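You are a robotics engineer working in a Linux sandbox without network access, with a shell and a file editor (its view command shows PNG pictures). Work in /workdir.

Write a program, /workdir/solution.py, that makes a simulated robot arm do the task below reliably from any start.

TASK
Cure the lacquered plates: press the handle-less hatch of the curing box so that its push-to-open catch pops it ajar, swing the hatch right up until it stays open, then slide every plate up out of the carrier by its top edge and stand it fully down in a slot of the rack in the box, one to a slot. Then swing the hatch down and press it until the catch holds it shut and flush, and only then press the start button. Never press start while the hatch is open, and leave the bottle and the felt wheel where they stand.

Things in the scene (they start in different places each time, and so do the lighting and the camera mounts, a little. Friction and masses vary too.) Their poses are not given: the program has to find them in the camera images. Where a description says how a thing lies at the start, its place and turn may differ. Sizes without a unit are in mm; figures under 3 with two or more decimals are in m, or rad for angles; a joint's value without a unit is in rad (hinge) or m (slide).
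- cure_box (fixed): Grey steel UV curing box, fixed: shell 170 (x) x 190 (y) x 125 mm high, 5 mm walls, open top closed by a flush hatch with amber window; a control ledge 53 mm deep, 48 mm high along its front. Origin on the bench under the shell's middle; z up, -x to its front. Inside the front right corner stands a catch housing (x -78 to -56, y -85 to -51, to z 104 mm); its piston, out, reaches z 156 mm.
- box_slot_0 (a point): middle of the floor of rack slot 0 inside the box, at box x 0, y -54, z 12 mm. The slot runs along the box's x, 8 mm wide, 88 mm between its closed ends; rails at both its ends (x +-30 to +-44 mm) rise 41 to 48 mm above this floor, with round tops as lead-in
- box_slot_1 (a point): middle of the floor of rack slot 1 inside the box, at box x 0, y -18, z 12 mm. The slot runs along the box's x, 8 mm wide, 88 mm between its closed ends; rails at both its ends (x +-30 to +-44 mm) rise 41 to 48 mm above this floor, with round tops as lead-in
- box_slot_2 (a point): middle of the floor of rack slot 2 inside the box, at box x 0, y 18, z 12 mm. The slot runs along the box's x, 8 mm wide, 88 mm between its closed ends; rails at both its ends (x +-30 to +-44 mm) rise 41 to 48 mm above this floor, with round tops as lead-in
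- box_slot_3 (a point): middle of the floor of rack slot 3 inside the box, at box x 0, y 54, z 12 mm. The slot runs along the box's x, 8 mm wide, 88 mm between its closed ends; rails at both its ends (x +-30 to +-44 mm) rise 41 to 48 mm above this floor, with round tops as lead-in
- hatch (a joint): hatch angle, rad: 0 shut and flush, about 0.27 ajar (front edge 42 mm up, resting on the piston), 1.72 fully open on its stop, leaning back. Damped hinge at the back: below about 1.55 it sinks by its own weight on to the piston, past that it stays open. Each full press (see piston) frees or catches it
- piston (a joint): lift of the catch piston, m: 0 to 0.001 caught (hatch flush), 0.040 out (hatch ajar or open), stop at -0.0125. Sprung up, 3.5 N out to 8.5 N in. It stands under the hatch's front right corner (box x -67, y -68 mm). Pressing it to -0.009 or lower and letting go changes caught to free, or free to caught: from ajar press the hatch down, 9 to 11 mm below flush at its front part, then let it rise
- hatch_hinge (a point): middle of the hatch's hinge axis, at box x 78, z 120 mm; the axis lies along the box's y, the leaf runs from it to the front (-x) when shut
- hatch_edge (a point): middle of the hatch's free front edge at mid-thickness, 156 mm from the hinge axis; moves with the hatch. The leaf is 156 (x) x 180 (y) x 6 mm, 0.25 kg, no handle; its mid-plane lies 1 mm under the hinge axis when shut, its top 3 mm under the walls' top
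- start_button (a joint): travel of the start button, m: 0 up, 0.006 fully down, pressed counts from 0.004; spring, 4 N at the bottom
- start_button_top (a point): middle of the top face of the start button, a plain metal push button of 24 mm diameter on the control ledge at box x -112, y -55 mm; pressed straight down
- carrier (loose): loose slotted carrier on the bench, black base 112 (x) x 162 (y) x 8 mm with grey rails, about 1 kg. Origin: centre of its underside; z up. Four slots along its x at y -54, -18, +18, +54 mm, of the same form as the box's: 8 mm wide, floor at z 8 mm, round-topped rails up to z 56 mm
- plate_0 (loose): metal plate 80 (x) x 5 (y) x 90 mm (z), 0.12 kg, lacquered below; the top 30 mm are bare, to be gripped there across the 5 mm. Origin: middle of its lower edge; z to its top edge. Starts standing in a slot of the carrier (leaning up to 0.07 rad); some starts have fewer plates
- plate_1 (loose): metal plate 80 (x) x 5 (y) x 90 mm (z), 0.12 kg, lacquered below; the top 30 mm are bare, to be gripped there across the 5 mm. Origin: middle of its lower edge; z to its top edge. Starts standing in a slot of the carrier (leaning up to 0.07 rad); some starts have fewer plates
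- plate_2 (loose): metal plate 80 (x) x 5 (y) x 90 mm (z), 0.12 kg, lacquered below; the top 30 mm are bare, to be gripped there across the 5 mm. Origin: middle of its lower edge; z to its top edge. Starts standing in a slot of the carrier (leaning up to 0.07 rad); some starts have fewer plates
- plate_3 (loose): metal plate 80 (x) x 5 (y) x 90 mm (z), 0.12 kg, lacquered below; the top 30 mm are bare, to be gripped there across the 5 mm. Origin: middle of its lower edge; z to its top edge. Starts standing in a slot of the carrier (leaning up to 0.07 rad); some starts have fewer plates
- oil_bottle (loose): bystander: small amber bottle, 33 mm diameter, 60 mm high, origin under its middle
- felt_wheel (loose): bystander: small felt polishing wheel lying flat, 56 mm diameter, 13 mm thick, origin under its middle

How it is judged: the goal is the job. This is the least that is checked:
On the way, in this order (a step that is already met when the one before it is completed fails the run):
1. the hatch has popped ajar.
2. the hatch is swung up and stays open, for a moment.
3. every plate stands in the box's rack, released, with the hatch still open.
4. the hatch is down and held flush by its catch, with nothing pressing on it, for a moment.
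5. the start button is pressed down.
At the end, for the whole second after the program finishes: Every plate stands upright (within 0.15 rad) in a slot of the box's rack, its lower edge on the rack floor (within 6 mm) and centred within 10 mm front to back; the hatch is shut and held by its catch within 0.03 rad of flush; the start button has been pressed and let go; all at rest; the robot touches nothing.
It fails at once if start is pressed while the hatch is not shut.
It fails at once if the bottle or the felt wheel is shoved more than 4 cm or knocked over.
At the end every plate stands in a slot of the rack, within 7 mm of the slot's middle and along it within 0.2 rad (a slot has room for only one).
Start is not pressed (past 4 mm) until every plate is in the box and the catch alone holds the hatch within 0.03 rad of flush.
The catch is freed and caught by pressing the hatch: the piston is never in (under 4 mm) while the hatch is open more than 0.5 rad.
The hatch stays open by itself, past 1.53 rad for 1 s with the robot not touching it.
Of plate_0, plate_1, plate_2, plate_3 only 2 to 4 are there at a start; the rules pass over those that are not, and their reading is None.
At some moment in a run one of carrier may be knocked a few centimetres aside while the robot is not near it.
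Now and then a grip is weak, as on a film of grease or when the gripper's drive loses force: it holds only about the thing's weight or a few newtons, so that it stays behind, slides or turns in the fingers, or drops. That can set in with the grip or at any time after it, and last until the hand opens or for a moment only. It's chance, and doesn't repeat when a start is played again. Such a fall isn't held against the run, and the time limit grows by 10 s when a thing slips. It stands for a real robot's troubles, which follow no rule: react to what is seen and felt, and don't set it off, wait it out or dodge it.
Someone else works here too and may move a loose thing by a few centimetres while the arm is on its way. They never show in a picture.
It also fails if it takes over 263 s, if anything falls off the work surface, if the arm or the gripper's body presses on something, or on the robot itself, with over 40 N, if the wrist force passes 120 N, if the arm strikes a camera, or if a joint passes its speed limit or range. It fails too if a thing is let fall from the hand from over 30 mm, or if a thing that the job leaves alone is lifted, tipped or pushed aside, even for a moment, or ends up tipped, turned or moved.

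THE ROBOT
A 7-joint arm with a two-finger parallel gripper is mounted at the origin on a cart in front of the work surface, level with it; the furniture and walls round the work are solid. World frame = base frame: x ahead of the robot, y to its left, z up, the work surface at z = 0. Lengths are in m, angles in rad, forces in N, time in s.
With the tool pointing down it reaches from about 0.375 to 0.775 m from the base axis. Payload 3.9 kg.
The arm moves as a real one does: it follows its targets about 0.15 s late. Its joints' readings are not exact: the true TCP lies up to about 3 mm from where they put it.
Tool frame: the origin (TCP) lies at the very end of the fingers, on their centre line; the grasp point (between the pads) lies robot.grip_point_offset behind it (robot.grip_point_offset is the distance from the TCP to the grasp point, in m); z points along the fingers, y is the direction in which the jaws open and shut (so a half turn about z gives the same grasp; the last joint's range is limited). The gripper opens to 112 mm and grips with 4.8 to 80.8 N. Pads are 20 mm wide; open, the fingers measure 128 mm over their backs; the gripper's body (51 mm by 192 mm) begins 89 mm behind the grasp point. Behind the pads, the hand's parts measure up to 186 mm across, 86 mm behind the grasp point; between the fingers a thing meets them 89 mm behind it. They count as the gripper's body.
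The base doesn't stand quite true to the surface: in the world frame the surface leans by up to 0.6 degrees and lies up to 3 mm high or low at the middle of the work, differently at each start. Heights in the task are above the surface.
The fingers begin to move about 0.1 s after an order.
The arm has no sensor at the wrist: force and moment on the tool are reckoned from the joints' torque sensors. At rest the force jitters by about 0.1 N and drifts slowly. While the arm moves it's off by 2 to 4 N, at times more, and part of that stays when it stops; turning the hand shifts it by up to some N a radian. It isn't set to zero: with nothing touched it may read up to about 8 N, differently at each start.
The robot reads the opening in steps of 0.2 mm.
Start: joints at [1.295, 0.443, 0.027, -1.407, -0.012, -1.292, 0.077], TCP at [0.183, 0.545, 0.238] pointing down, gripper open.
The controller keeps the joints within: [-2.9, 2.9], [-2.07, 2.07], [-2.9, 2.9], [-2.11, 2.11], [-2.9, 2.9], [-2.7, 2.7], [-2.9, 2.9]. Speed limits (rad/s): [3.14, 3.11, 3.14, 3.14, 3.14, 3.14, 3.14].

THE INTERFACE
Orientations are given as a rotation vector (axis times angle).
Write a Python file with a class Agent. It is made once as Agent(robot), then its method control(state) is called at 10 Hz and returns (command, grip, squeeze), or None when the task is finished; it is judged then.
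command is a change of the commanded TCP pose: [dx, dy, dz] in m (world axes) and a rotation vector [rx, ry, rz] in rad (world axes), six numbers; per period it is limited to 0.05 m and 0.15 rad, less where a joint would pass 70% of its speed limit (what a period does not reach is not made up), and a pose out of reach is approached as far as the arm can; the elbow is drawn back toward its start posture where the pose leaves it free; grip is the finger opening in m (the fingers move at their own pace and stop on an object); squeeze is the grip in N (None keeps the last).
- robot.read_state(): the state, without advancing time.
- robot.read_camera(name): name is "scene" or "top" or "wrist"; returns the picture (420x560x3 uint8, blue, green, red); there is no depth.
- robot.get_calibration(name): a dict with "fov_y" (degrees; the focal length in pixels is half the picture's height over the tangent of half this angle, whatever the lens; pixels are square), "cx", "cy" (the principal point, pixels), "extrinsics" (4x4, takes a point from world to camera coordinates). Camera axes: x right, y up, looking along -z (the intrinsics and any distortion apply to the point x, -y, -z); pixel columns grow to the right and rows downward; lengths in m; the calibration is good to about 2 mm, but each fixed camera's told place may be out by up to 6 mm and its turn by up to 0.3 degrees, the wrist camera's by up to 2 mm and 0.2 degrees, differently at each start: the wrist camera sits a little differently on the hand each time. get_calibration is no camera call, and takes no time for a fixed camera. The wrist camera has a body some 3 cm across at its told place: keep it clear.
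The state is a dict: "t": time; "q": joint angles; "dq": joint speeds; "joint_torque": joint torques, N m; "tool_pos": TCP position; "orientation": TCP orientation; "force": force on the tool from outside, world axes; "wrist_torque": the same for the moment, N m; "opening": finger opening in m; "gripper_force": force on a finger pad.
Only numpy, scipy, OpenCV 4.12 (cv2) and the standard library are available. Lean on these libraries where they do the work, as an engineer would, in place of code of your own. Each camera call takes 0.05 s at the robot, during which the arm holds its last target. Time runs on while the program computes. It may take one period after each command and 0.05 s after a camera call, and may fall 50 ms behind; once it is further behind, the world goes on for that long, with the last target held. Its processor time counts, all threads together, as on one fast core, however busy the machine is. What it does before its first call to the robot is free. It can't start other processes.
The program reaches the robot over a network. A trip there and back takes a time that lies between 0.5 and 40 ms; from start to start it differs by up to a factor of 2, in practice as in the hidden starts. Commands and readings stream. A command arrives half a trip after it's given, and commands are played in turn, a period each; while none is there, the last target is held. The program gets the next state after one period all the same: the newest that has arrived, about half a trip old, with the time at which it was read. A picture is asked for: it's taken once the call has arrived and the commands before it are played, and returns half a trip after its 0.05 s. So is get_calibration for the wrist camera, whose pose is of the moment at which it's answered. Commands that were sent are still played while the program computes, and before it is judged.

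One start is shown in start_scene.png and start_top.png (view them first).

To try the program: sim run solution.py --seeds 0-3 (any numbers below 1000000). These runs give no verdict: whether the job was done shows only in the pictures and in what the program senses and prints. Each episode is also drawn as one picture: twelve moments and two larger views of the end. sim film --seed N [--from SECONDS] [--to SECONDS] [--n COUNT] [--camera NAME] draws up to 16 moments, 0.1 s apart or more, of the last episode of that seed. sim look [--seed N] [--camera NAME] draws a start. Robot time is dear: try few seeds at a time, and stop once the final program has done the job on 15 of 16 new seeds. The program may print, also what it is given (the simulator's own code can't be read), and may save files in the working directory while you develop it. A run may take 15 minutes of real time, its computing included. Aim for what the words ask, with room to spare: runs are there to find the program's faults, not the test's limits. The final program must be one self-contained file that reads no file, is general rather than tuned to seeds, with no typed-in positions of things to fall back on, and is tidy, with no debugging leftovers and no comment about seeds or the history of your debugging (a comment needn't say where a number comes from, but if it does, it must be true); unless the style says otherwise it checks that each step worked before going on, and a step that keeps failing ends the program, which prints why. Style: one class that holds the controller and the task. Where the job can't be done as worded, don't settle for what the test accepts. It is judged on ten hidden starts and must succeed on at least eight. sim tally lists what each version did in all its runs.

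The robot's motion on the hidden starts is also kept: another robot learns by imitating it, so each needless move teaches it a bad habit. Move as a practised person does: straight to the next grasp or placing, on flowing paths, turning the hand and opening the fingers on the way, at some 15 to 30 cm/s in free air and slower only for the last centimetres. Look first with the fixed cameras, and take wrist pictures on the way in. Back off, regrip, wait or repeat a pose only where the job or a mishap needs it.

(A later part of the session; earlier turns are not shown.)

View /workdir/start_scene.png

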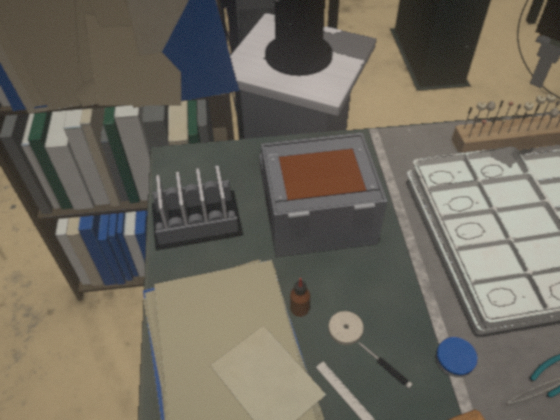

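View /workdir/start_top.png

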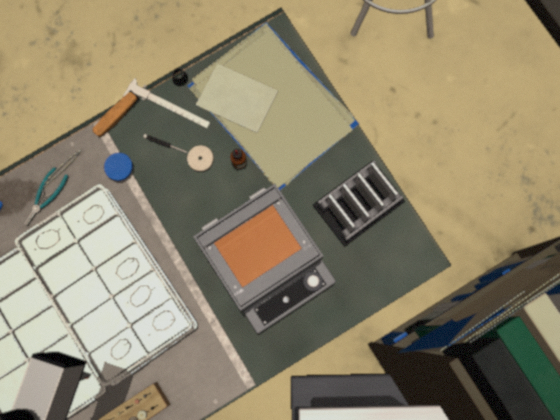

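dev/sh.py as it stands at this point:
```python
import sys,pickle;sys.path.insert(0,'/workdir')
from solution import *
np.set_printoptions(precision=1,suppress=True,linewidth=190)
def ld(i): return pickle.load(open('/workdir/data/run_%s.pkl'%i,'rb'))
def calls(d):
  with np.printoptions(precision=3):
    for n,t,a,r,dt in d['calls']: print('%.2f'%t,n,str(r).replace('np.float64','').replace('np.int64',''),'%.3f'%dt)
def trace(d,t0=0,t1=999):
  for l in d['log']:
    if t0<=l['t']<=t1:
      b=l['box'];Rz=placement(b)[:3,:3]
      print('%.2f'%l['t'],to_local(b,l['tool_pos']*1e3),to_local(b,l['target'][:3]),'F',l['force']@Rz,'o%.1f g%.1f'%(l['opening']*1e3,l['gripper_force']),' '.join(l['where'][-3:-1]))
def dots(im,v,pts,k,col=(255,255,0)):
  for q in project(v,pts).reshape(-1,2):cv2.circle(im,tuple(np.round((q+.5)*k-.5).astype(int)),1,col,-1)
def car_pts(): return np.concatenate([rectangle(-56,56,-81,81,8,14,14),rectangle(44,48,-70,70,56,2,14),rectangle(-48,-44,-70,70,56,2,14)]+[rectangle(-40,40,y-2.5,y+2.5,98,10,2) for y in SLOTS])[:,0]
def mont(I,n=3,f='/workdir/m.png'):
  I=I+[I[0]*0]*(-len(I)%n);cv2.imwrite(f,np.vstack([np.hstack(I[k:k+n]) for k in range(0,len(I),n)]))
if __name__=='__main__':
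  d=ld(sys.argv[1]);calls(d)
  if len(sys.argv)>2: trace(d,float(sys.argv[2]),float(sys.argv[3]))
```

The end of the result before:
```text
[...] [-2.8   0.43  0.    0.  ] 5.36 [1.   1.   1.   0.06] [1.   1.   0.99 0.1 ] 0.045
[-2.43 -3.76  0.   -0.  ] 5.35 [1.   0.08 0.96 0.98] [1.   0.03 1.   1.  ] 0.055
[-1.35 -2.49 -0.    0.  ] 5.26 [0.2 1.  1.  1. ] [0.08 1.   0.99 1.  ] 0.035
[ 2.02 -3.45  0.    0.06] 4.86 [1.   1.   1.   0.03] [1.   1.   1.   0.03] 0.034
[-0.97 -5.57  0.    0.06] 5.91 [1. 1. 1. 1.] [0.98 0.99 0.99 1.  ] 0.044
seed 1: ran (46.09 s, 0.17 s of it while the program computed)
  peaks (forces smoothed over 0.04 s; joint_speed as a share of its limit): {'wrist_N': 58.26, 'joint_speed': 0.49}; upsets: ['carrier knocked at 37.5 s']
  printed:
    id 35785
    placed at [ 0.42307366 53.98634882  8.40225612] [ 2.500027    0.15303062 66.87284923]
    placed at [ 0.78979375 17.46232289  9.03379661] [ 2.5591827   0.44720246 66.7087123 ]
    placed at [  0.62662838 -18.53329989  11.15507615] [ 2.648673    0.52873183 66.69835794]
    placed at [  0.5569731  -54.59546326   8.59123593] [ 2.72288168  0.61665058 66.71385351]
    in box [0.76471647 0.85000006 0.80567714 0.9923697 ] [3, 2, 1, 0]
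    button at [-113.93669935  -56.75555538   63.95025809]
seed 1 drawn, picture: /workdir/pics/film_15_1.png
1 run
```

View /workdir/pics/film_15_1.png

```bash
cd /workdir/dev; python3 sh.py 35785 9 16.5; python3 sh.py 35785 34.5 50 | grep -A200 '^3[45].*F'
```

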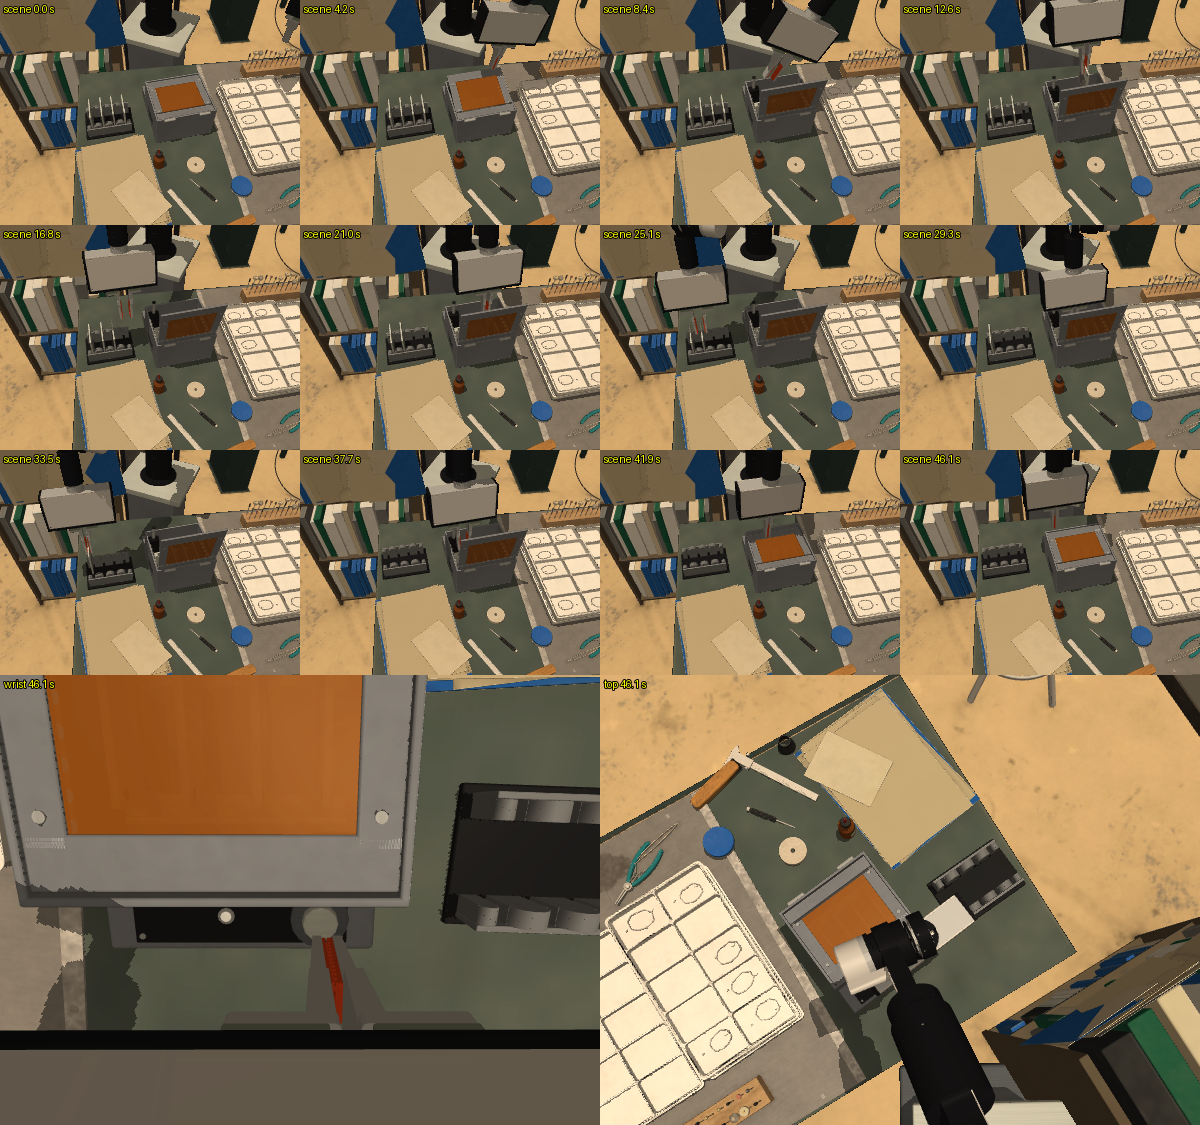

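```text
0.00 camera_shift 0.11706043663368983 0.012
0.00 fit_box [486.551 275.517  -0.      0.626] 0.008
0.00 fit_box [498.929 270.202  -0.      0.634] 0.008
0.00 search_carrier (array([595.665,  70.129,  -0.   ,   0.605]), 6.1452460289001465) 0.308
0.00 plates_seen [1. 1. 1. 1.] 0.004
2.16 fit_box [487.143 269.449   0.441   0.639] 0.016
4.32 hatch_angle 0.26 0.004
7.58 hatch_angle 1.66 0.004
8.45 search_carrier (array([607.063,  60.889,  -0.   ,   0.605]), 6.170146465301514) 0.040
8.45 plates_seen [1. 1. 1. 1.] 0.004
9.12 search_carrier (array([601.35 ,  61.903,  -0.   ,   0.605]), 4.969669818878174) 0.031
9.12 fit_carrier (array([599.235,  62.956,  -2.629,   0.605]), {(0): (-0.4305856358478359), (1): (-1.1265797904362902), (2): (-1.026907845174856), (3): (0.41032366091786715)}, 116) 0.028
9.12 search_carrier (array([606.593,  63.077,  -0.   ,   0.605]), 5.4264020919799805) 0.044
9.12 plates_seen [1.    1.    0.635 0.568] 0.004
9.64 search_carrier (array([600.373,  61.312,  -2.629,   0.605]), 5.083613872528076) 0.025
9.64 fit_carrier (array([599.016,  63.151,  -3.957,   0.606]), {(0): (-0.5878915176777046), (1): (-0.9090785759041958), (2): (-1.1204313158022379), (3): (0.6488089356419106)}, 117) 0.020
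13.21 fit_rack [487.274 269.307   0.441   0.637] 0.006
16.48 search_carrier (array([604.601,  62.272,  -0.   ,   0.606]), 5.469315052032471) 0.052
16.48 plates_seen [1.    1.    1.    0.105] 0.000
17.13 search_carrier (array([596.738,  66.439,  -3.957,   0.606]), 5.451770782470703) 0.034
17.13 fit_carrier (array([597.91 ,  63.884,  -3.273,   0.605]), {(0): (3.1046025422435557), (1): (-0.38107521661748756), (2): (-0.9481151002062929)}, 111) 0.016
20.60 fit_rack [487.198 269.192   0.441   0.636] 0.004
23.87 search_carrier (array([605.214,  64.264,  -0.   ,   0.605]), 4.671774387359619) 0.032
23.87 plates_seen [1.    1.    0.044 0.1  ] 0.000
24.53 search_carrier (array([595.636,  67.174,  -3.273,   0.605]), 4.547407627105713) 0.031
24.53 fit_carrier (array([597.491,  63.934,  -1.124,   0.605]), {(0): (-0.3221264725913529), (1): (-0.24177162844968367)}, 96) 0.016
27.99 fit_rack [487.411 268.494   0.441   0.64 ] 0.004
31.06 search_carrier (array([612.806,  70.7  ,  -0.   ,   0.605]), 3.767817735671997) 0.036
31.06 plates_seen [1.    0.054 0.03  0.086] 0.000
31.73 search_carrier (array([597.491,  63.934,  -1.124,   0.605]), 3.89742374420166) 0.036
31.73 fit_carrier (array([597.012,  64.244,  -3.666,   0.603]), {(0): (-0.20782428318990182)}, 92) 0.016
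35.19 fit_rack [487.328 268.415   0.441   0.638] 0.009
38.05 plates_seen [0.765 0.85  0.806 0.992] 0.000
43.02 hatch_angle 0.0 0.003
9.02 [ -29.9 -159.2  140.3] [ -27.9 -170.8  119.6] F [-3.9 -4.  -1.7] o22.0 g0.0 load_plates:598 pick_plate:621
9.12 [ -31.4 -167.9  129.9] [ -28.2 -172.   119.1] F [-4.7 -3.1 -1.2] o22.0 g0.0 load_plates:598 pick_plate:621
9.34 [ -29.  -170.5  121.8] [ -28.7 -174.8  118.2] F [-2.8 -0.5 -0.7] o22.0 g0.0 load_plates:598 pick_plate:621
9.44 [ -28.5 -170.6  120.7] [ -29.2 -177.5  117.3] F [-3.1 -1.1 -0.9] o22.0 g0.0 load_plates:598 pick_plate:621
9.54 [ -28.5 -172.5  119.7] [ -29.4 -178.7  116.9] F [-2.7 -0.7 -0.7] o22.0 g0.0 load_plates:598 pick_plate:621
9.64 [ -28.7 -175.3  118.7] [ -29.3 -178.6  114. ] F [-2.8 -1.2 -0.4] o22.0 g0.0 load_plates:598 pick_plate:632
9.81 [ -29.1 -178.2  117.5] [ -29.  -178.5  106.8] F [-3.8 -0.6 -0. ] o22.0 g0.0 load_plates:598 pick_plate:632
9.91 [ -27.9 -179.   116.2] [ -28.8 -178.4   97.5] F [-4.4 -0.2 -0.6] o22.0 g0.0 load_plates:598 pick_plate:632
10.01 [ -25.5 -179.9  112.4] [ -28.8 -178.4   87.7] F [-3.  -1.9 -0.7] o22.0 g0.0 load_plates:598 pick_plate:632
10.11 [ -26.2 -179.3  103.8] [ -28.8 -178.4   78.7] F [-3.4 -1.8 -0.3] o22.0 g0.0 load_plates:598 pick_plate:632
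10.21 [ -27.3 -178.7   93.6] [ -28.8 -178.4   72.1] F [-2.8 -3.  -2. ] o22.0 g0.0 load_plates:598 pick_plate:632
10.31 [ -27.9 -178.5   84.1] [ -28.8 -178.4   69.6] F [-2.5 -1.7 -1.5] o22.0 g0.0 load_plates:598 pick_plate:632
10.41 [ -28.4 -178.3   76.5] [ -28.8 -178.4   69.6] F [-3.2 -2.2 -0.9] o22.0 g0.0 cure_plates:534 load_plates:598
10.51 [ -28.6 -178.2   72.1] [ -28.8 -178.4   69.6] F [-1.6 -1.4 -0.5] o22.0 g0.0 load_plates:598 pick_plate:638
10.61 [ -28.5 -178.3   70.7] [ -28.8 -178.4   69.6] F [-1.8 -1.5 -1.3] o22.0 g0.0 load_plates:598 pick_plate:638
10.71 [ -28.4 -178.4   70.6] [ -28.8 -178.4   69.6] F [-2.1 -1.5 -1.1] o15.3 g0.0 load_plates:598 pick_plate:638
10.81 [ -28.3 -178.3   70.5] [ -28.8 -178.4   72.9] F [-3.2 -0.2  0.4] o4.8 g30.0 load_plates:599 stand_plate:652
10.91 [ -28.3 -178.3   70.5] [ -28.8 -178.4   82. ] F [-2.3 -1.6  0.9] o4.8 g30.0 load_plates:599 stand_plate:652
11.01 [ -28.5 -178.2   70.5] [ -28.8 -178.4   95.5] F [-0.2 -2.6  1.4] o4.8 g30.0 load_plates:599 stand_plate:652
11.11 [ -31.3 -176.2   73.2] [ -28.8 -178.4  112.3] F [-2.3 -3.8 -5.9] o4.8 g30.0 load_plates:599 stand_plate:652
11.21 [ -30.9 -176.1   85.2] [ -28.8 -178.4  130.9] F [-4.1 -3.6 -3.9] o4.8 g30.0 load_plates:599 stand_plate:652
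11.31 [ -29.4 -176.4  101.9] [ -28.8 -178.4  150.3] F [-3.  -2.7 -3.1] o4.8 g30.0 load_plates:599 stand_plate:652
11.41 [ -28.9 -176.3  119.6] [ -28.8 -178.4  168.9] F [-3.1 -1.5 -2.2] o4.8 g30.0 load_plates:599 stand_plate:652
11.51 [ -29.  -176.9  138.2] [ -28.3 -174.5  185.8] F [-2.4 -2.5 -3.1] o4.8 g30.0 load_plates:599 stand_plate:655
11.61 [ -29.1 -177.3  156.9] [ -26.8 -163.6  199.6] F [-3.2 -1.7 -3.2] o4.8 g30.0 load_plates:599 stand_plate:655
11.71 [ -28.7 -175.   174.3] [ -24.6 -147.   209. ] F [-3.8 -2.9 -3.2] o4.8 g30.0 load_plates:599 stand_plate:655
11.81 [ -27.9 -167.7  189.4] [ -21.8 -126.   212.8] F [-4.4 -3.1 -2.6] o4.8 g30.0 load_plates:599 stand_plate:655
11.91 [ -25.8 -154.5  201.5] [ -18.5 -101.7  213.3] F [-3.2 -2.3 -3.2] o4.8 g30.0 load_plates:599 stand_plate:655
12.01 [ -20.8 -137.8  211. ] [-15.  -75.6 213.9] F [-2.6 -3.2 -2. ] o4.8 g30.0 load_plates:599 stand_plate:655
12.11 [ -18.2 -117.2  214.7] [-11.4 -48.8 214.5] F [-3.3 -2.6 -2.8] o4.8 g30.0 load_plates:599 stand_plate:655
12.21 [-16.6 -92.3 215.5] [ -7.8 -22.7 215.1] F [-2.6 -2.4 -2. ] o4.8 g30.0 load_plates:599 stand_plate:655
12.31 [-13.2 -65.9 216.2] [ -4.6   1.5 215.7] F [-3.  -2.3 -1.7] o4.8 g30.0 load_plates:599 stand_plate:655
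12.41 [ -9.5 -39.8 216.9] [ -1.7  22.6 216.2] F [-3.  -1.7 -1.7] o4.8 g30.0 load_plates:599 stand_plate:655
12.51 [ -6.  -14.8 217.5] [  0.5  39.2 212.5] F [-2.7 -1.1 -0.9] o4.8 g30.0 load_plates:599 stand_plate:658
12.61 [ -2.8   7.6 217.7] [  2.   50.1 202.5] F [-2.9 -0.7 -1.5] o4.8 g30.0 load_plates:599 stand_plate:658
12.71 [ -0.   26.3 216.4] [  2.5  54.  188.5] F [-3.2 -1.2 -2.4] o4.8 g30.0 load_plates:599 stand_plate:658
12.81 [  2.5  40.1 212.5] [  2.5  54.  173.2] F [-3.  -0.8 -1.7] o4.8 g30.0 load_plates:599 stand_plate:658
12.91 [  3.6  48.7 200.4] [  2.5  54.  159.1] F [-2.6 -2.1 -2.7] o4.8 g30.0 load_plates:599 stand_plate:658
13.01 [  3.7  53.6 185.1] [  2.5  54.  148.9] F [-4.1 -3.1 -1.3] o4.8 g30.0 load_plates:599 stand_plate:658
13.11 [  4.   56.  170.8] [  2.5  54.  144.9] F [-3.1 -1.4 -2.8] o4.8 g30.0 load_plates:599 stand_plate:658
13.21 [  3.6  55.9 158.9] [  2.4  54.1 143.6] F [-3.6 -1.1 -1.6] o4.8 g30.0 load_plates:599 stand_plate:664
13.38 [  3.   54.2 148.3] [  2.5  54.1 140.1] F [-2.5 -2.3 -2. ] o4.8 g30.0 load_plates:599 stand_plate:664
13.47 [  3.3  53.8 146. ] [  2.5  54.  134.7] F [-2.  -1.6 -1.2] o4.8 g30.0 load_plates:599 stand_plate:664
13.57 [  3.4  53.9 143. ] [  2.5  54.  128. ] F [-2.8 -1.9 -1.9] o4.8 g30.0 load_plates:599 stand_plate:664
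13.68 [  3.3  54.  138.2] [  2.5  54.  120.4] F [-2.4 -1.9 -1.8] o4.8 g30.0 load_plates:599 stand_plate:664
13.78 [  3.1  54.1 131.9] [  2.5  54.  112.4] F [-1.9 -2.  -3.4] o4.8 g30.0 load_plates:599 stand_plate:664
13.88 [  3.   54.1 124.6] [  2.5  54.  104.3] F [-2.3 -0.9 -3.1] o4.8 g30.0 load_plates:599 stand_plate:664
13.97 [  2.9  54.2 116.7] [ 2.5 54.  96.7] F [-2.8 -1.  -2.1] o4.8 g30.0 load_plates:599 stand_plate:664
14.07 [  2.8  54.2 108.8] [ 2.5 54.  90. ] F [-2.9 -1.  -1.9] o4.8 g30.0 load_plates:599 stand_plate:664
14.18 [  2.8  54.2 101. ] [ 2.5 54.  84.7] F [-2.5 -1.5 -2. ] o4.8 g30.0 load_plates:599 stand_plate:664
14.28 [ 2.8 54.2 94. ] [ 2.5 54.  81.2] F [-3.4 -0.9 -2. ] o4.8 g30.0 load_plates:599 stand_plate:664
14.38 [ 2.7 54.2 88.2] [ 2.5 54.  78.7] F [-3.9 -1.2 -3.1] o4.8 g30.0 stand_plate:665 creep:469
14.47 [ 2.7 54.2 83.8] [ 2.5 54.  77.5] F [-3.7 -1.2 -3.1] o4.8 g30.0 stand_plate:665 creep:469
14.57 [ 2.8 54.2 80.8] [ 2.5 54.  76.3] F [-2.8 -1.2 -2.9] o4.8 g30.0 stand_plate:665 creep:469
14.68 [ 2.8 54.1 79. ] [ 2.5 54.  75.1] F [-2.5 -1.  -2.6] o4.8 g30.0 stand_plate:665 creep:469
14.78 [ 2.9 54.2 77.7] [ 2.5 54.  73.9] F [-2.7 -1.3 -2.5] o4.8 g30.0 stand_plate:665 creep:469
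14.88 [ 2.9 54.2 76.5] [ 2.5 54.  72.7] F [-2.4 -0.9 -2.4] o4.8 g30.0 stand_plate:665 creep:469
14.97 [ 2.9 54.1 75.3] [ 2.5 54.  72.7] F [-7.1 -0.4 11. ] o4.8 g30.0 load_plates:599 stand_plate:668
15.07 [ 3.5 53.9 75.2] [ 2.5 54.  72.7] F [-6.7 -0.7 13.8] o4.8 g30.0 load_plates:599 stand_plate:668
15.18 [ 3.3 54.1 74.2] [ 2.5 54.  77.5] F [-3.4 -1.9 -0.7] o11.8 g0.0 load_plates:599 stand_plate:670
15.28 [ 3.  54.2 73.6] [ 2.5 54.  90. ] F [-3.4 -1.5 -1.5] o20.3 g0.0 load_plates:599 stand_plate:670
15.38 [ 1.3 54.  73.5] [  2.5  54.  107. ] F [-2.6 -2.1 -2.1] o21.8 g0.0 load_plates:599 stand_plate:670
15.47 [-1.6 53.9 79.6] [  2.5  54.  125.6] F [-3.6 -2.3 -2.4] o22.0 g0.0 load_plates:599 stand_plate:670
15.57 [ 0.2 54.1 95.3] [  2.   50.1 142.6] F [-3.7 -1.8 -2.5] o22.0 g0.0 load_plates:598 pick_plate:617
15.68 [  0.9  54.1 112.8] [  0.7  39.1 154.9] F [-2.7 -1.5 -1.1] o22.0 g0.0 load_plates:598 pick_plate:617
15.78 [  1.1  53.5 130. ] [ -1.4  22.3 159.5] F [-3.1 -0.2 -2.3] o22.0 g0.0 load_plates:598 pick_plate:617
15.88 [  0.8  47.7 144.1] [ -4.    0.8 159.1] F [-4.  -0.1 -0.9] o22.0 g0.0 load_plates:598 pick_plate:617
15.97 [ -0.3  33.8 153.1] [ -7.  -24.2 158.7] F [-4.1 -0.7 -0.5] o22.0 g0.0 load_plates:598 pick_plate:617
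16.07 [ -2.4  14.6 156.4] [-10.4 -51.6 158.3] F [-3.3 -2.  -0.7] o22.0 g0.0 load_plates:598 pick_plate:617
16.18 [ -5.1  -8.3 157.6] [-13.8 -80.1 157.8] F [-3.3 -0.3 -1.2] o22.0 g0.0 load_plates:598 pick_plate:617
16.27 [ -7.5 -34.1 160. ] [ -17.3 -108.7  157.3] F [-1.8 -0.3 -1.4] o22.0 g0.0 load_plates:598 pick_plate:617
16.38 [-10.2 -61.8 161.4] [ -20.7 -136.1  156.9] F [-4.1 -2.5 -1.3] o22.0 g0.0 load_plates:598 pick_plate:617
16.48 [-13.5 -90.2 161.2] [ -23.7 -161.1  153.5] F [-3.8 -0.8 -2.3] o22.0 g0.0 load_plates:598 pick_plate:621
34.59 [  -4.2 -104.   218.3] [  2.  -58.5 202.3] F [-3.7 -1.4 -1.4] o4.8 g30.0 load_plates:599 stand_plate:658
34.69 [ -0.6 -83.  216.2] [  2.7 -54.  188.4] F [-3.9 -0.9 -2.3] o4.8 g30.0 load_plates:599 stand_plate:658
34.79 [  2.1 -67.5 210.2] [  2.7 -54.  173.1] F [-2.2 -1.8 -2.1] o4.8 g30.0 load_plates:599 stand_plate:658
34.89 [  4.2 -58.  201. ] [  2.7 -54.  159. ] F [-2.9 -1.3 -2.2] o4.8 g30.0 load_plates:599 stand_plate:658
34.99 [  5.1 -53.2 187.3] [  2.7 -54.  148.7] F [-3.3 -1.2 -0.9] o4.8 g30.0 load_plates:599 stand_plate:658
35.09 [  5.5 -51.4 173. ] [  2.7 -54.  144.7] F [-2.3 -0.9 -1.5] o4.8 g30.0 load_plates:599 stand_plate:658
35.19 [  5.3 -52.1 160.9] [  2.9 -54.  143.4] F [-2.8 -1.1 -1.5] o4.8 g30.0 load_plates:599 stand_plate:664
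35.35 [  3.8 -53.8 149.3] [  2.8 -54.  139.9] F [-4.1 -2.  -2.8] o4.8 g30.0 load_plates:599 stand_plate:664
35.45 [  3.8 -53.9 146.3] [  2.7 -54.  134.6] F [-4.6 -1.5 -2.1] o4.8 g30.0 load_plates:599 stand_plate:664
35.55 [  3.7 -53.9 143. ] [  2.7 -54.  127.9] F [-3.7 -1.2 -2.2] o4.8 g30.0 load_plates:599 stand_plate:664
35.65 [  3.5 -53.9 138.1] [  2.7 -54.  120.3] F [-3.4 -1.5 -1.9] o4.8 g30.0 load_plates:599 stand_plate:664
35.75 [  3.4 -53.9 131.8] [  2.7 -54.  112.2] F [-3.7 -1.6 -1.5] o4.8 g30.0 load_plates:599 stand_plate:664
35.85 [  3.2 -53.8 124.5] [  2.7 -54.  104.2] F [-2.5 -0.7 -1.6] o4.8 g30.0 load_plates:599 stand_plate:664
35.95 [  3.1 -53.8 116.6] [  2.7 -54.   96.6] F [-2.9 -1.6 -1. ] o4.8 g30.0 load_plates:599 stand_plate:664
36.05 [  3.1 -53.8 108.6] [  2.7 -54.   89.9] F [-3.3 -1.7 -1.1] o4.8 g30.0 load_plates:599 stand_plate:664
36.15 [  3.  -53.8 100.9] [  2.7 -54.   84.5] F [-4.  -1.5 -2.5] o4.8 g30.0 load_plates:599 stand_plate:664
36.25 [  3.  -53.8  93.9] [  2.7 -54.   81. ] F [-3.6 -0.6 -2.2] o4.8 g30.0 load_plates:599 stand_plate:664
36.35 [  2.9 -53.8  88. ] [  2.7 -54.   78.5] F [-2.8 -1.7 -2. ] o4.8 g30.0 stand_plate:665 creep:469
36.45 [  2.9 -53.8  83.7] [  2.7 -54.   77.3] F [-3.4 -2.  -1.9] o4.8 g30.0 stand_plate:665 creep:469
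36.55 [  3.  -53.8  80.7] [  2.7 -54.   76.1] F [-2.9 -2.2 -3.6] o4.8 g30.0 stand_plate:665 creep:469
36.65 [  3.1 -53.8  78.8] [  2.7 -54.   74.9] F [-3.2 -2.4 -3. ] o4.8 g30.0 stand_plate:665 creep:469
36.75 [  3.1 -53.9  77.5] [  2.7 -54.   73.7] F [-3.2 -2.4 -2.4] o4.8 g30.0 stand_plate:665 creep:469
36.85 [  3.1 -53.9  76.3] [  2.7 -54.   72.5] F [-3.6 -2.4 -2.4] o4.8 g30.0 stand_plate:665 creep:469
36.95 [  3.3 -54.   75.3] [  2.7 -54.   72.5] F [-6.8 -2.  13.2] o4.8 g30.0 load_plates:599 stand_plate:668
37.05 [  3.6 -54.2  75.3] [  2.7 -54.   72.5] F [-8.  -1.2 16. ] o4.8 g30.0 load_plates:599 stand_plate:668
37.15 [  3.6 -54.   74.2] [  2.7 -54.   77.4] F [-3.3 -2.5 -1.1] o11.8 g0.0 load_plates:599 stand_plate:670
37.25 [  3.2 -53.9  73.5] [  2.7 -54.   89.9] F [-3.4 -2.5 -1.3] o20.3 g0.0 load_plates:599 stand_plate:670
37.35 [  1.6 -53.7  73.4] [  2.7 -54.  106.9] F [-2.3 -2.3 -2.6] o21.8 g0.0 load_plates:599 stand_plate:670
37.45 [ -1.3 -53.   79.3] [  2.7 -54.  125.6] F [-2.6 -2.7 -2.7] o22.0 g0.0 load_plates:599 stand_plate:670
37.55 [  0.6 -53.   95.1] [  3.3 -52.8 147.3] F [-3.5 -2.3 -2.5] o22.0 g0.0 cure_plates:535 shut_hatch:683
37.65 [  1.3 -52.4 113.1] [  4.9 -49.7 172.3] F [-3.2 -2.4 -2.4] o22.0 g0.0 cure_plates:535 shut_hatch:683
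37.75 [  1.9 -51.2 133.3] [  7.2 -45.2 195.3] F [-3.6 -2.5 -1.2] o22.0 g0.0 cure_plates:535 shut_hatch:683
37.85 [  3.5 -49.1 156.3] [  9.9 -39.8 216.7] F [-3.5 -0.7 -2.5] o22.0 g0.0 cure_plates:535 shut_hatch:683
37.95 [  5.4 -46.4 179.7] [ 12.8 -34.2 239.3] F [-3.  -0.8 -1.2] o22.0 g0.0 cure_plates:535 shut_hatch:683
38.05 [  7.3 -43.8 202.2] [ 19.9 -28.8 260.7] F [-2.7 -2.1 -1.3] o22.0 g0.0 cure_plates:535 shut_hatch:687
38.22 [ 11.7 -36.7 232.2] [ 33.8 -24.3 278.8] F [-2.6 -2.7 -2.5] o22.0 g0.0 cure_plates:535 shut_hatch:687
38.32 [ 16.2 -32.8 251.4] [ 51.7 -21.2 291.3] F [-4.6 -2.7 -1.5] o15.3 g0.0 cure_plates:535 shut_hatch:687
38.42 [ 27.5 -28.5 272.4] [ 71. -20. 296.] F [-3.7 -2.7 -0.9] o3.9 g0.0 cure_plates:535 shut_hatch:687
38.52 [ 43.2 -24.5 287.6] [ 89.7 -20.  296. ] F [-3.3 -1.   0.4] o0.4 g0.0 cure_plates:535 shut_hatch:687
38.62 [ 61.4 -20.8 295.9] [106.1 -20.  296. ] F [-2.4 -2.2  0.3] o0.4 g0.0 cure_plates:535 shut_hatch:687
38.72 [ 80.  -17.7 298.8] [117.6 -20.  291.8] F [-2.3 -1.5  0.3] o0.4 g0.0 cure_plates:535 shut_hatch:689
38.82 [ 97.  -16.  298.8] [121.9 -20.  281.9] F [-2.  -1.2 -0.2] o0.4 g0.0 cure_plates:535 shut_hatch:689
38.92 [110.4 -15.6 295.3] [121.8 -20.  270. ] F [-1.9 -2.5  0.1] o0.4 g0.0 cure_plates:535 shut_hatch:689
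39.02 [118.  -15.8 287.3] [121.8 -20.  260.1] F [-2.1 -1.6  0.6] o0.4 g0.0 cure_plates:535 shut_hatch:689
39.12 [120.4 -17.  278.6] [120.2 -20.  256.3] F [-1.7 -0.8  0.6] o0.4 g0.0 cure_plates:535 shut_hatch:692
39.22 [122.  -18.1 269.4] [115.7 -20.  257.5] F [-2.7 -2.  -0.9] o0.4 g0.0 cure_plates:535 shut_hatch:692
39.32 [120.7 -18.4 261.8] [108.4 -20.  259. ] F [-1.9 -2.2 -1.3] o0.4 g0.0 cure_plates:535 shut_hatch:692
39.42 [117.6 -18.3 255.4] [ 98.7 -20.  260.4] F [-3.1 -1.8 -1.3] o0.4 g0.0 cure_plates:535 shut_hatch:692
39.52 [111.9 -18.7 254.3] [ 86.8 -20.  261.2] F [-1.5 -1.3 -0.8] o0.4 g0.2 cure_plates:535 shut_hatch:692
39.62 [103.4 -19.6 257. ] [ 73.1 -20.  260.8] F [-0.9 -1.7 -0.7] o0.4 g0.2 cure_plates:535 shut_hatch:692
39.72 [ 92.8 -20.3 258.9] [ 58.  -20.  258.9] F [-1.8 -0.4 -0.9] o0.4 g0.2 cure_plates:535 shut_hatch:692
39.82 [ 80.2 -21.1 259.2] [ 42. -20. 255.] F [-1.8 -0.8 -1.4] o0.4 g0.2 cure_plates:535 shut_hatch:692
39.92 [ 65.8 -22.4 258.2] [ 25.8 -20.  248.9] F [-1.7 -1.2  0.1] o0.4 g0.1 cure_plates:535 shut_hatch:692
40.02 [ 50.2 -24.  255.5] [  9.9 -20.  240.7] F [-1.4 -1.8 -1.5] o0.4 g0.0 cure_plates:535 shut_hatch:692
40.12 [ 34.2 -24.5 250.7] [ -4.9 -20.  230.4] F [-2.  -0.7 -0.2] o0.4 g0.0 cure_plates:535 shut_hatch:692
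40.22 [ 18.4 -24.5 243.8] [-18.3 -20.  218.4] F [-2.9  0.  -0.5] o0.4 g0.0 cure_plates:535 shut_hatch:692
40.32 [  3.3 -24.3 234.8] [-29.9 -20.  205.1] F [-3.1 -1.1 -1.1] o0.4 g0.0 cure_plates:535 shut_hatch:692
40.42 [-10.8 -24.2 223.9] [-39.4 -20.  191.2] F [-2.3 -1.3 -0.1] o0.4 g0.0 cure_plates:535 shut_hatch:692
40.52 [-23.2 -24.1 211.5] [-46.7 -20.  177.4] F [-2.1 -1.5 -1. ] o0.4 g0.0 cure_plates:535 shut_hatch:692
40.62 [-33.8 -24.  198.2] [-52.1 -20.  164.2] F [-1.9 -1.4 -0.3] o0.4 g0.0 cure_plates:535 shut_hatch:692
40.72 [-42.4 -23.9 184.5] [-55.7 -20.  152.3] F [-2.5 -1.4 -1.3] o0.4 g0.0 cure_plates:535 shut_hatch:692
40.82 [-48.8 -23.8 172.3] [-57.9 -20.  142.2] F [-2.4 -2.  -0.8] o0.4 g0.0 cure_plates:535 shut_hatch:692
40.92 [-52.9 -23.8 162.4] [-59.1 -20.  133.3] F [-1.8 -2.6  0.1] o0.4 g0.2 shut_hatch:694 press_hatch:575
41.02 [-55.2 -23.8 153.3] [-59.7 -20.  125.5] F [-3.7 -1.2  7.9] o0.4 g3.7 shut_hatch:694 press_hatch:575
41.12 [-57.1 -23.7 143.8] [-59.9 -20.  120. ] F [-3.4 -0.7  7.8] o0.4 g3.9 shut_hatch:694 press_hatch:575
41.22 [-58.2 -23.7 135.4] [-59.9 -20.  116.1] F [-3.3 -1.4  8. ] o0.4 g4.1 shut_hatch:694 press_hatch:575
41.32 [-58.8 -23.6 128.7] [-60.  -20.  113.2] F [-3.4  0.3  8.4] o0.4 g4.4 shut_hatch:694 press_hatch:575
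41.42 [-59.  -23.6 123.8] [-60.  -20.  110.8] F [-5.  -0.   9.4] o0.4 g4.7 press_hatch:575 creep:469
41.52 [-59.1 -23.5 120.2] [-60.  -20.  109.6] F [-4.2  0.2  9.7] o0.4 g4.8 press_hatch:575 creep:469
41.62 [-59.1 -23.5 117.5] [-60.  -20.  108.4] F [-4.4  0.2  7.5] o0.4 g3.9 press_hatch:575 creep:469
41.72 [-59.  -23.5 115.6] [-60.  -20.  107.2] F [-5.  -0.   8.7] o0.4 g4.5 press_hatch:575 creep:469
41.82 [-59.  -23.5 114.2] [-60. -20. 106.] F [-5.1 -0.7  9.6] o0.4 g4.5 press_hatch:575 creep:469
41.92 [-58.9 -23.5 113. ] [-60.  -20.  104.8] F [-4.8 -0.2  9.4] o0.4 g4.7 press_hatch:575 creep:469
42.02 [-58.9 -23.5 111.8] [-60.  -20.  103.6] F [-4.1  0.2  9.4] o0.4 g4.7 press_hatch:575 creep:469
42.12 [-58.8 -23.5 110.7] [-60.  -20.  102.4] F [-4.1 -0.5  9.9] o0.4 g5.0 press_hatch:575 creep:469
42.22 [-58.7 -23.5 110.1] [-60.  -20.  108.2] F [-7.   1.3 21.8] o0.4 g11.0 cure_plates:535 shut_hatch:696
42.32 [-58.7 -23.5 110. ] [-60. -20. 122.] F [-6.9  1.5 23. ] o0.4 g11.6 cure_plates:535 shut_hatch:696
42.42 [-58.8 -23.5 110.1] [-60.  -20.  138.4] F [-1.3 -0.  15.2] o0.4 g7.9 cure_plates:535 shut_hatch:696
42.52 [-60.  -23.3 115.4] [-60.  -20.  152.2] F [ 0.6 -2.3 -0. ] o0.4 g1.4 cure_plates:535 shut_hatch:696
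42.62 [-62.2 -22.8 127.7] [-64.  -22.6 158. ] F [-2.5 -0.6 -1. ] o0.4 g0.0 cure_plates:535 shut_hatch:698
42.72 [-62.6 -22.7 141.1] [-74.  -29.1 158. ] F [-3.3 -1.6 -1.8] o0.4 g0.0 cure_plates:535 shut_hatch:698
42.82 [-64.3 -23.8 151.2] [-87.  -37.5 158. ] F [-3.2 -2.  -1.4] o0.4 g0.0 cure_plates:535 shut_hatch:698
42.92 [-67.4 -26.5 157.5] [-100.   -45.9  158. ] F [-1.  -0.1 -0.3] o0.4 g0.0 cure_plates:535 shut_hatch:698
43.02 [-79.8 -31.9 158.7] [-110.   -52.4  154.1] F [-3.  -0.5 -0.8] o0.4 g0.0 cure_plates:536 press_start:713
43.18 [-97.6 -43.8 158.8] [-114.   -55.   143.9] F [-1.2 -0.6  0.1] o0.4 g0.0 cure_plates:536 press_start:713
43.28 [-104.7  -48.9  155.9] [-114.   -55.   129.5] F [-3.2 -0.9 -0.3] o0.4 g0.0 cure_plates:536 press_start:713
43.38 [-110.   -52.9  149.5] [-114.  -55.  113.] F [-3.  -2.2 -0.7] o0.4 g0.0 cure_plates:536 press_start:713
43.48 [-111.4  -54.6  140. ] [-114.   -55.    96.5] F [-1.  -3.1 -0.2] o0.4 g0.0 cure_plates:536 press_start:713
43.58 [-111.9  -55.1  125.4] [-114.   -55.    82.1] F [-2.3 -1.4 -1.3] o0.4 g0.0 cure_plates:536 press_start:713
43.68 [-112.4  -55.5  109.4] [-114.   -55.    71.9] F [-2.3 -2.9 -1. ] o0.4 g0.0 cure_plates:536 press_start:713
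43.78 [-112.9  -56.1   94.5] [-114.   -55.    66.4] F [-1.8 -1.8 -1. ] o0.4 g0.0 cure_plates:536 press_start:716
43.88 [-113.4  -56.5   82.5] [-114.  -55.   63.] F [-3.4 -2.4 -0.1] o0.4 g0.0 cure_plates:536 press_start:716
43.98 [-113.8  -56.8   73.7] [-114.   -55.    59.6] F [-3.2 -1.6  0.2] o0.4 g0.0 cure_plates:536 press_start:716
44.08 [-113.9  -56.8   67.8] [-114.   -55.    56.8] F [-2.9 -1.6  2.1] o0.4 g1.2 press_start:716 creep:469
44.18 [-113.9  -56.8   64. ] [-114.  -55.   62.] F [-7.8 -0.9 39.5] o0.4 g19.9 cure_plates:536 press_start:719
44.28 [-113.9  -56.8   63.6] [-114.   -55.    74.4] F [-10.3   1.6  57.5] o0.4 g29.1 cure_plates:536 press_start:719
44.38 [-114.   -56.8   63.8] [-114.   -55.    89.2] F [-8.3  0.8 49.1] o0.4 g25.1 cure_plates:536 press_start:719
44.48 [-114.9  -56.2   67. ] [-114.   -55.   101.6] F [-0.  -3.5  0.4] o0.4 g1.3 cure_plates:536 press_start:719
44.58 [-117.5  -54.9   76.8] [-114.   -55.   106.8] F [-3.3 -1.8 -2.8] o0.4 g0.0 cure_plates:536 press_start:719
44.68 [-116.9  -54.3   88.9] [-114.   -55.   106.8] F [-2.2 -2.2 -2.3] o0.4 g0.0 cure_plates:536 press_start:720
44.78 [-115.3  -54.3   98.9] [-114.   -55.   106.8] F [-2.6 -1.1 -1. ] o0.4 g0.0
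```

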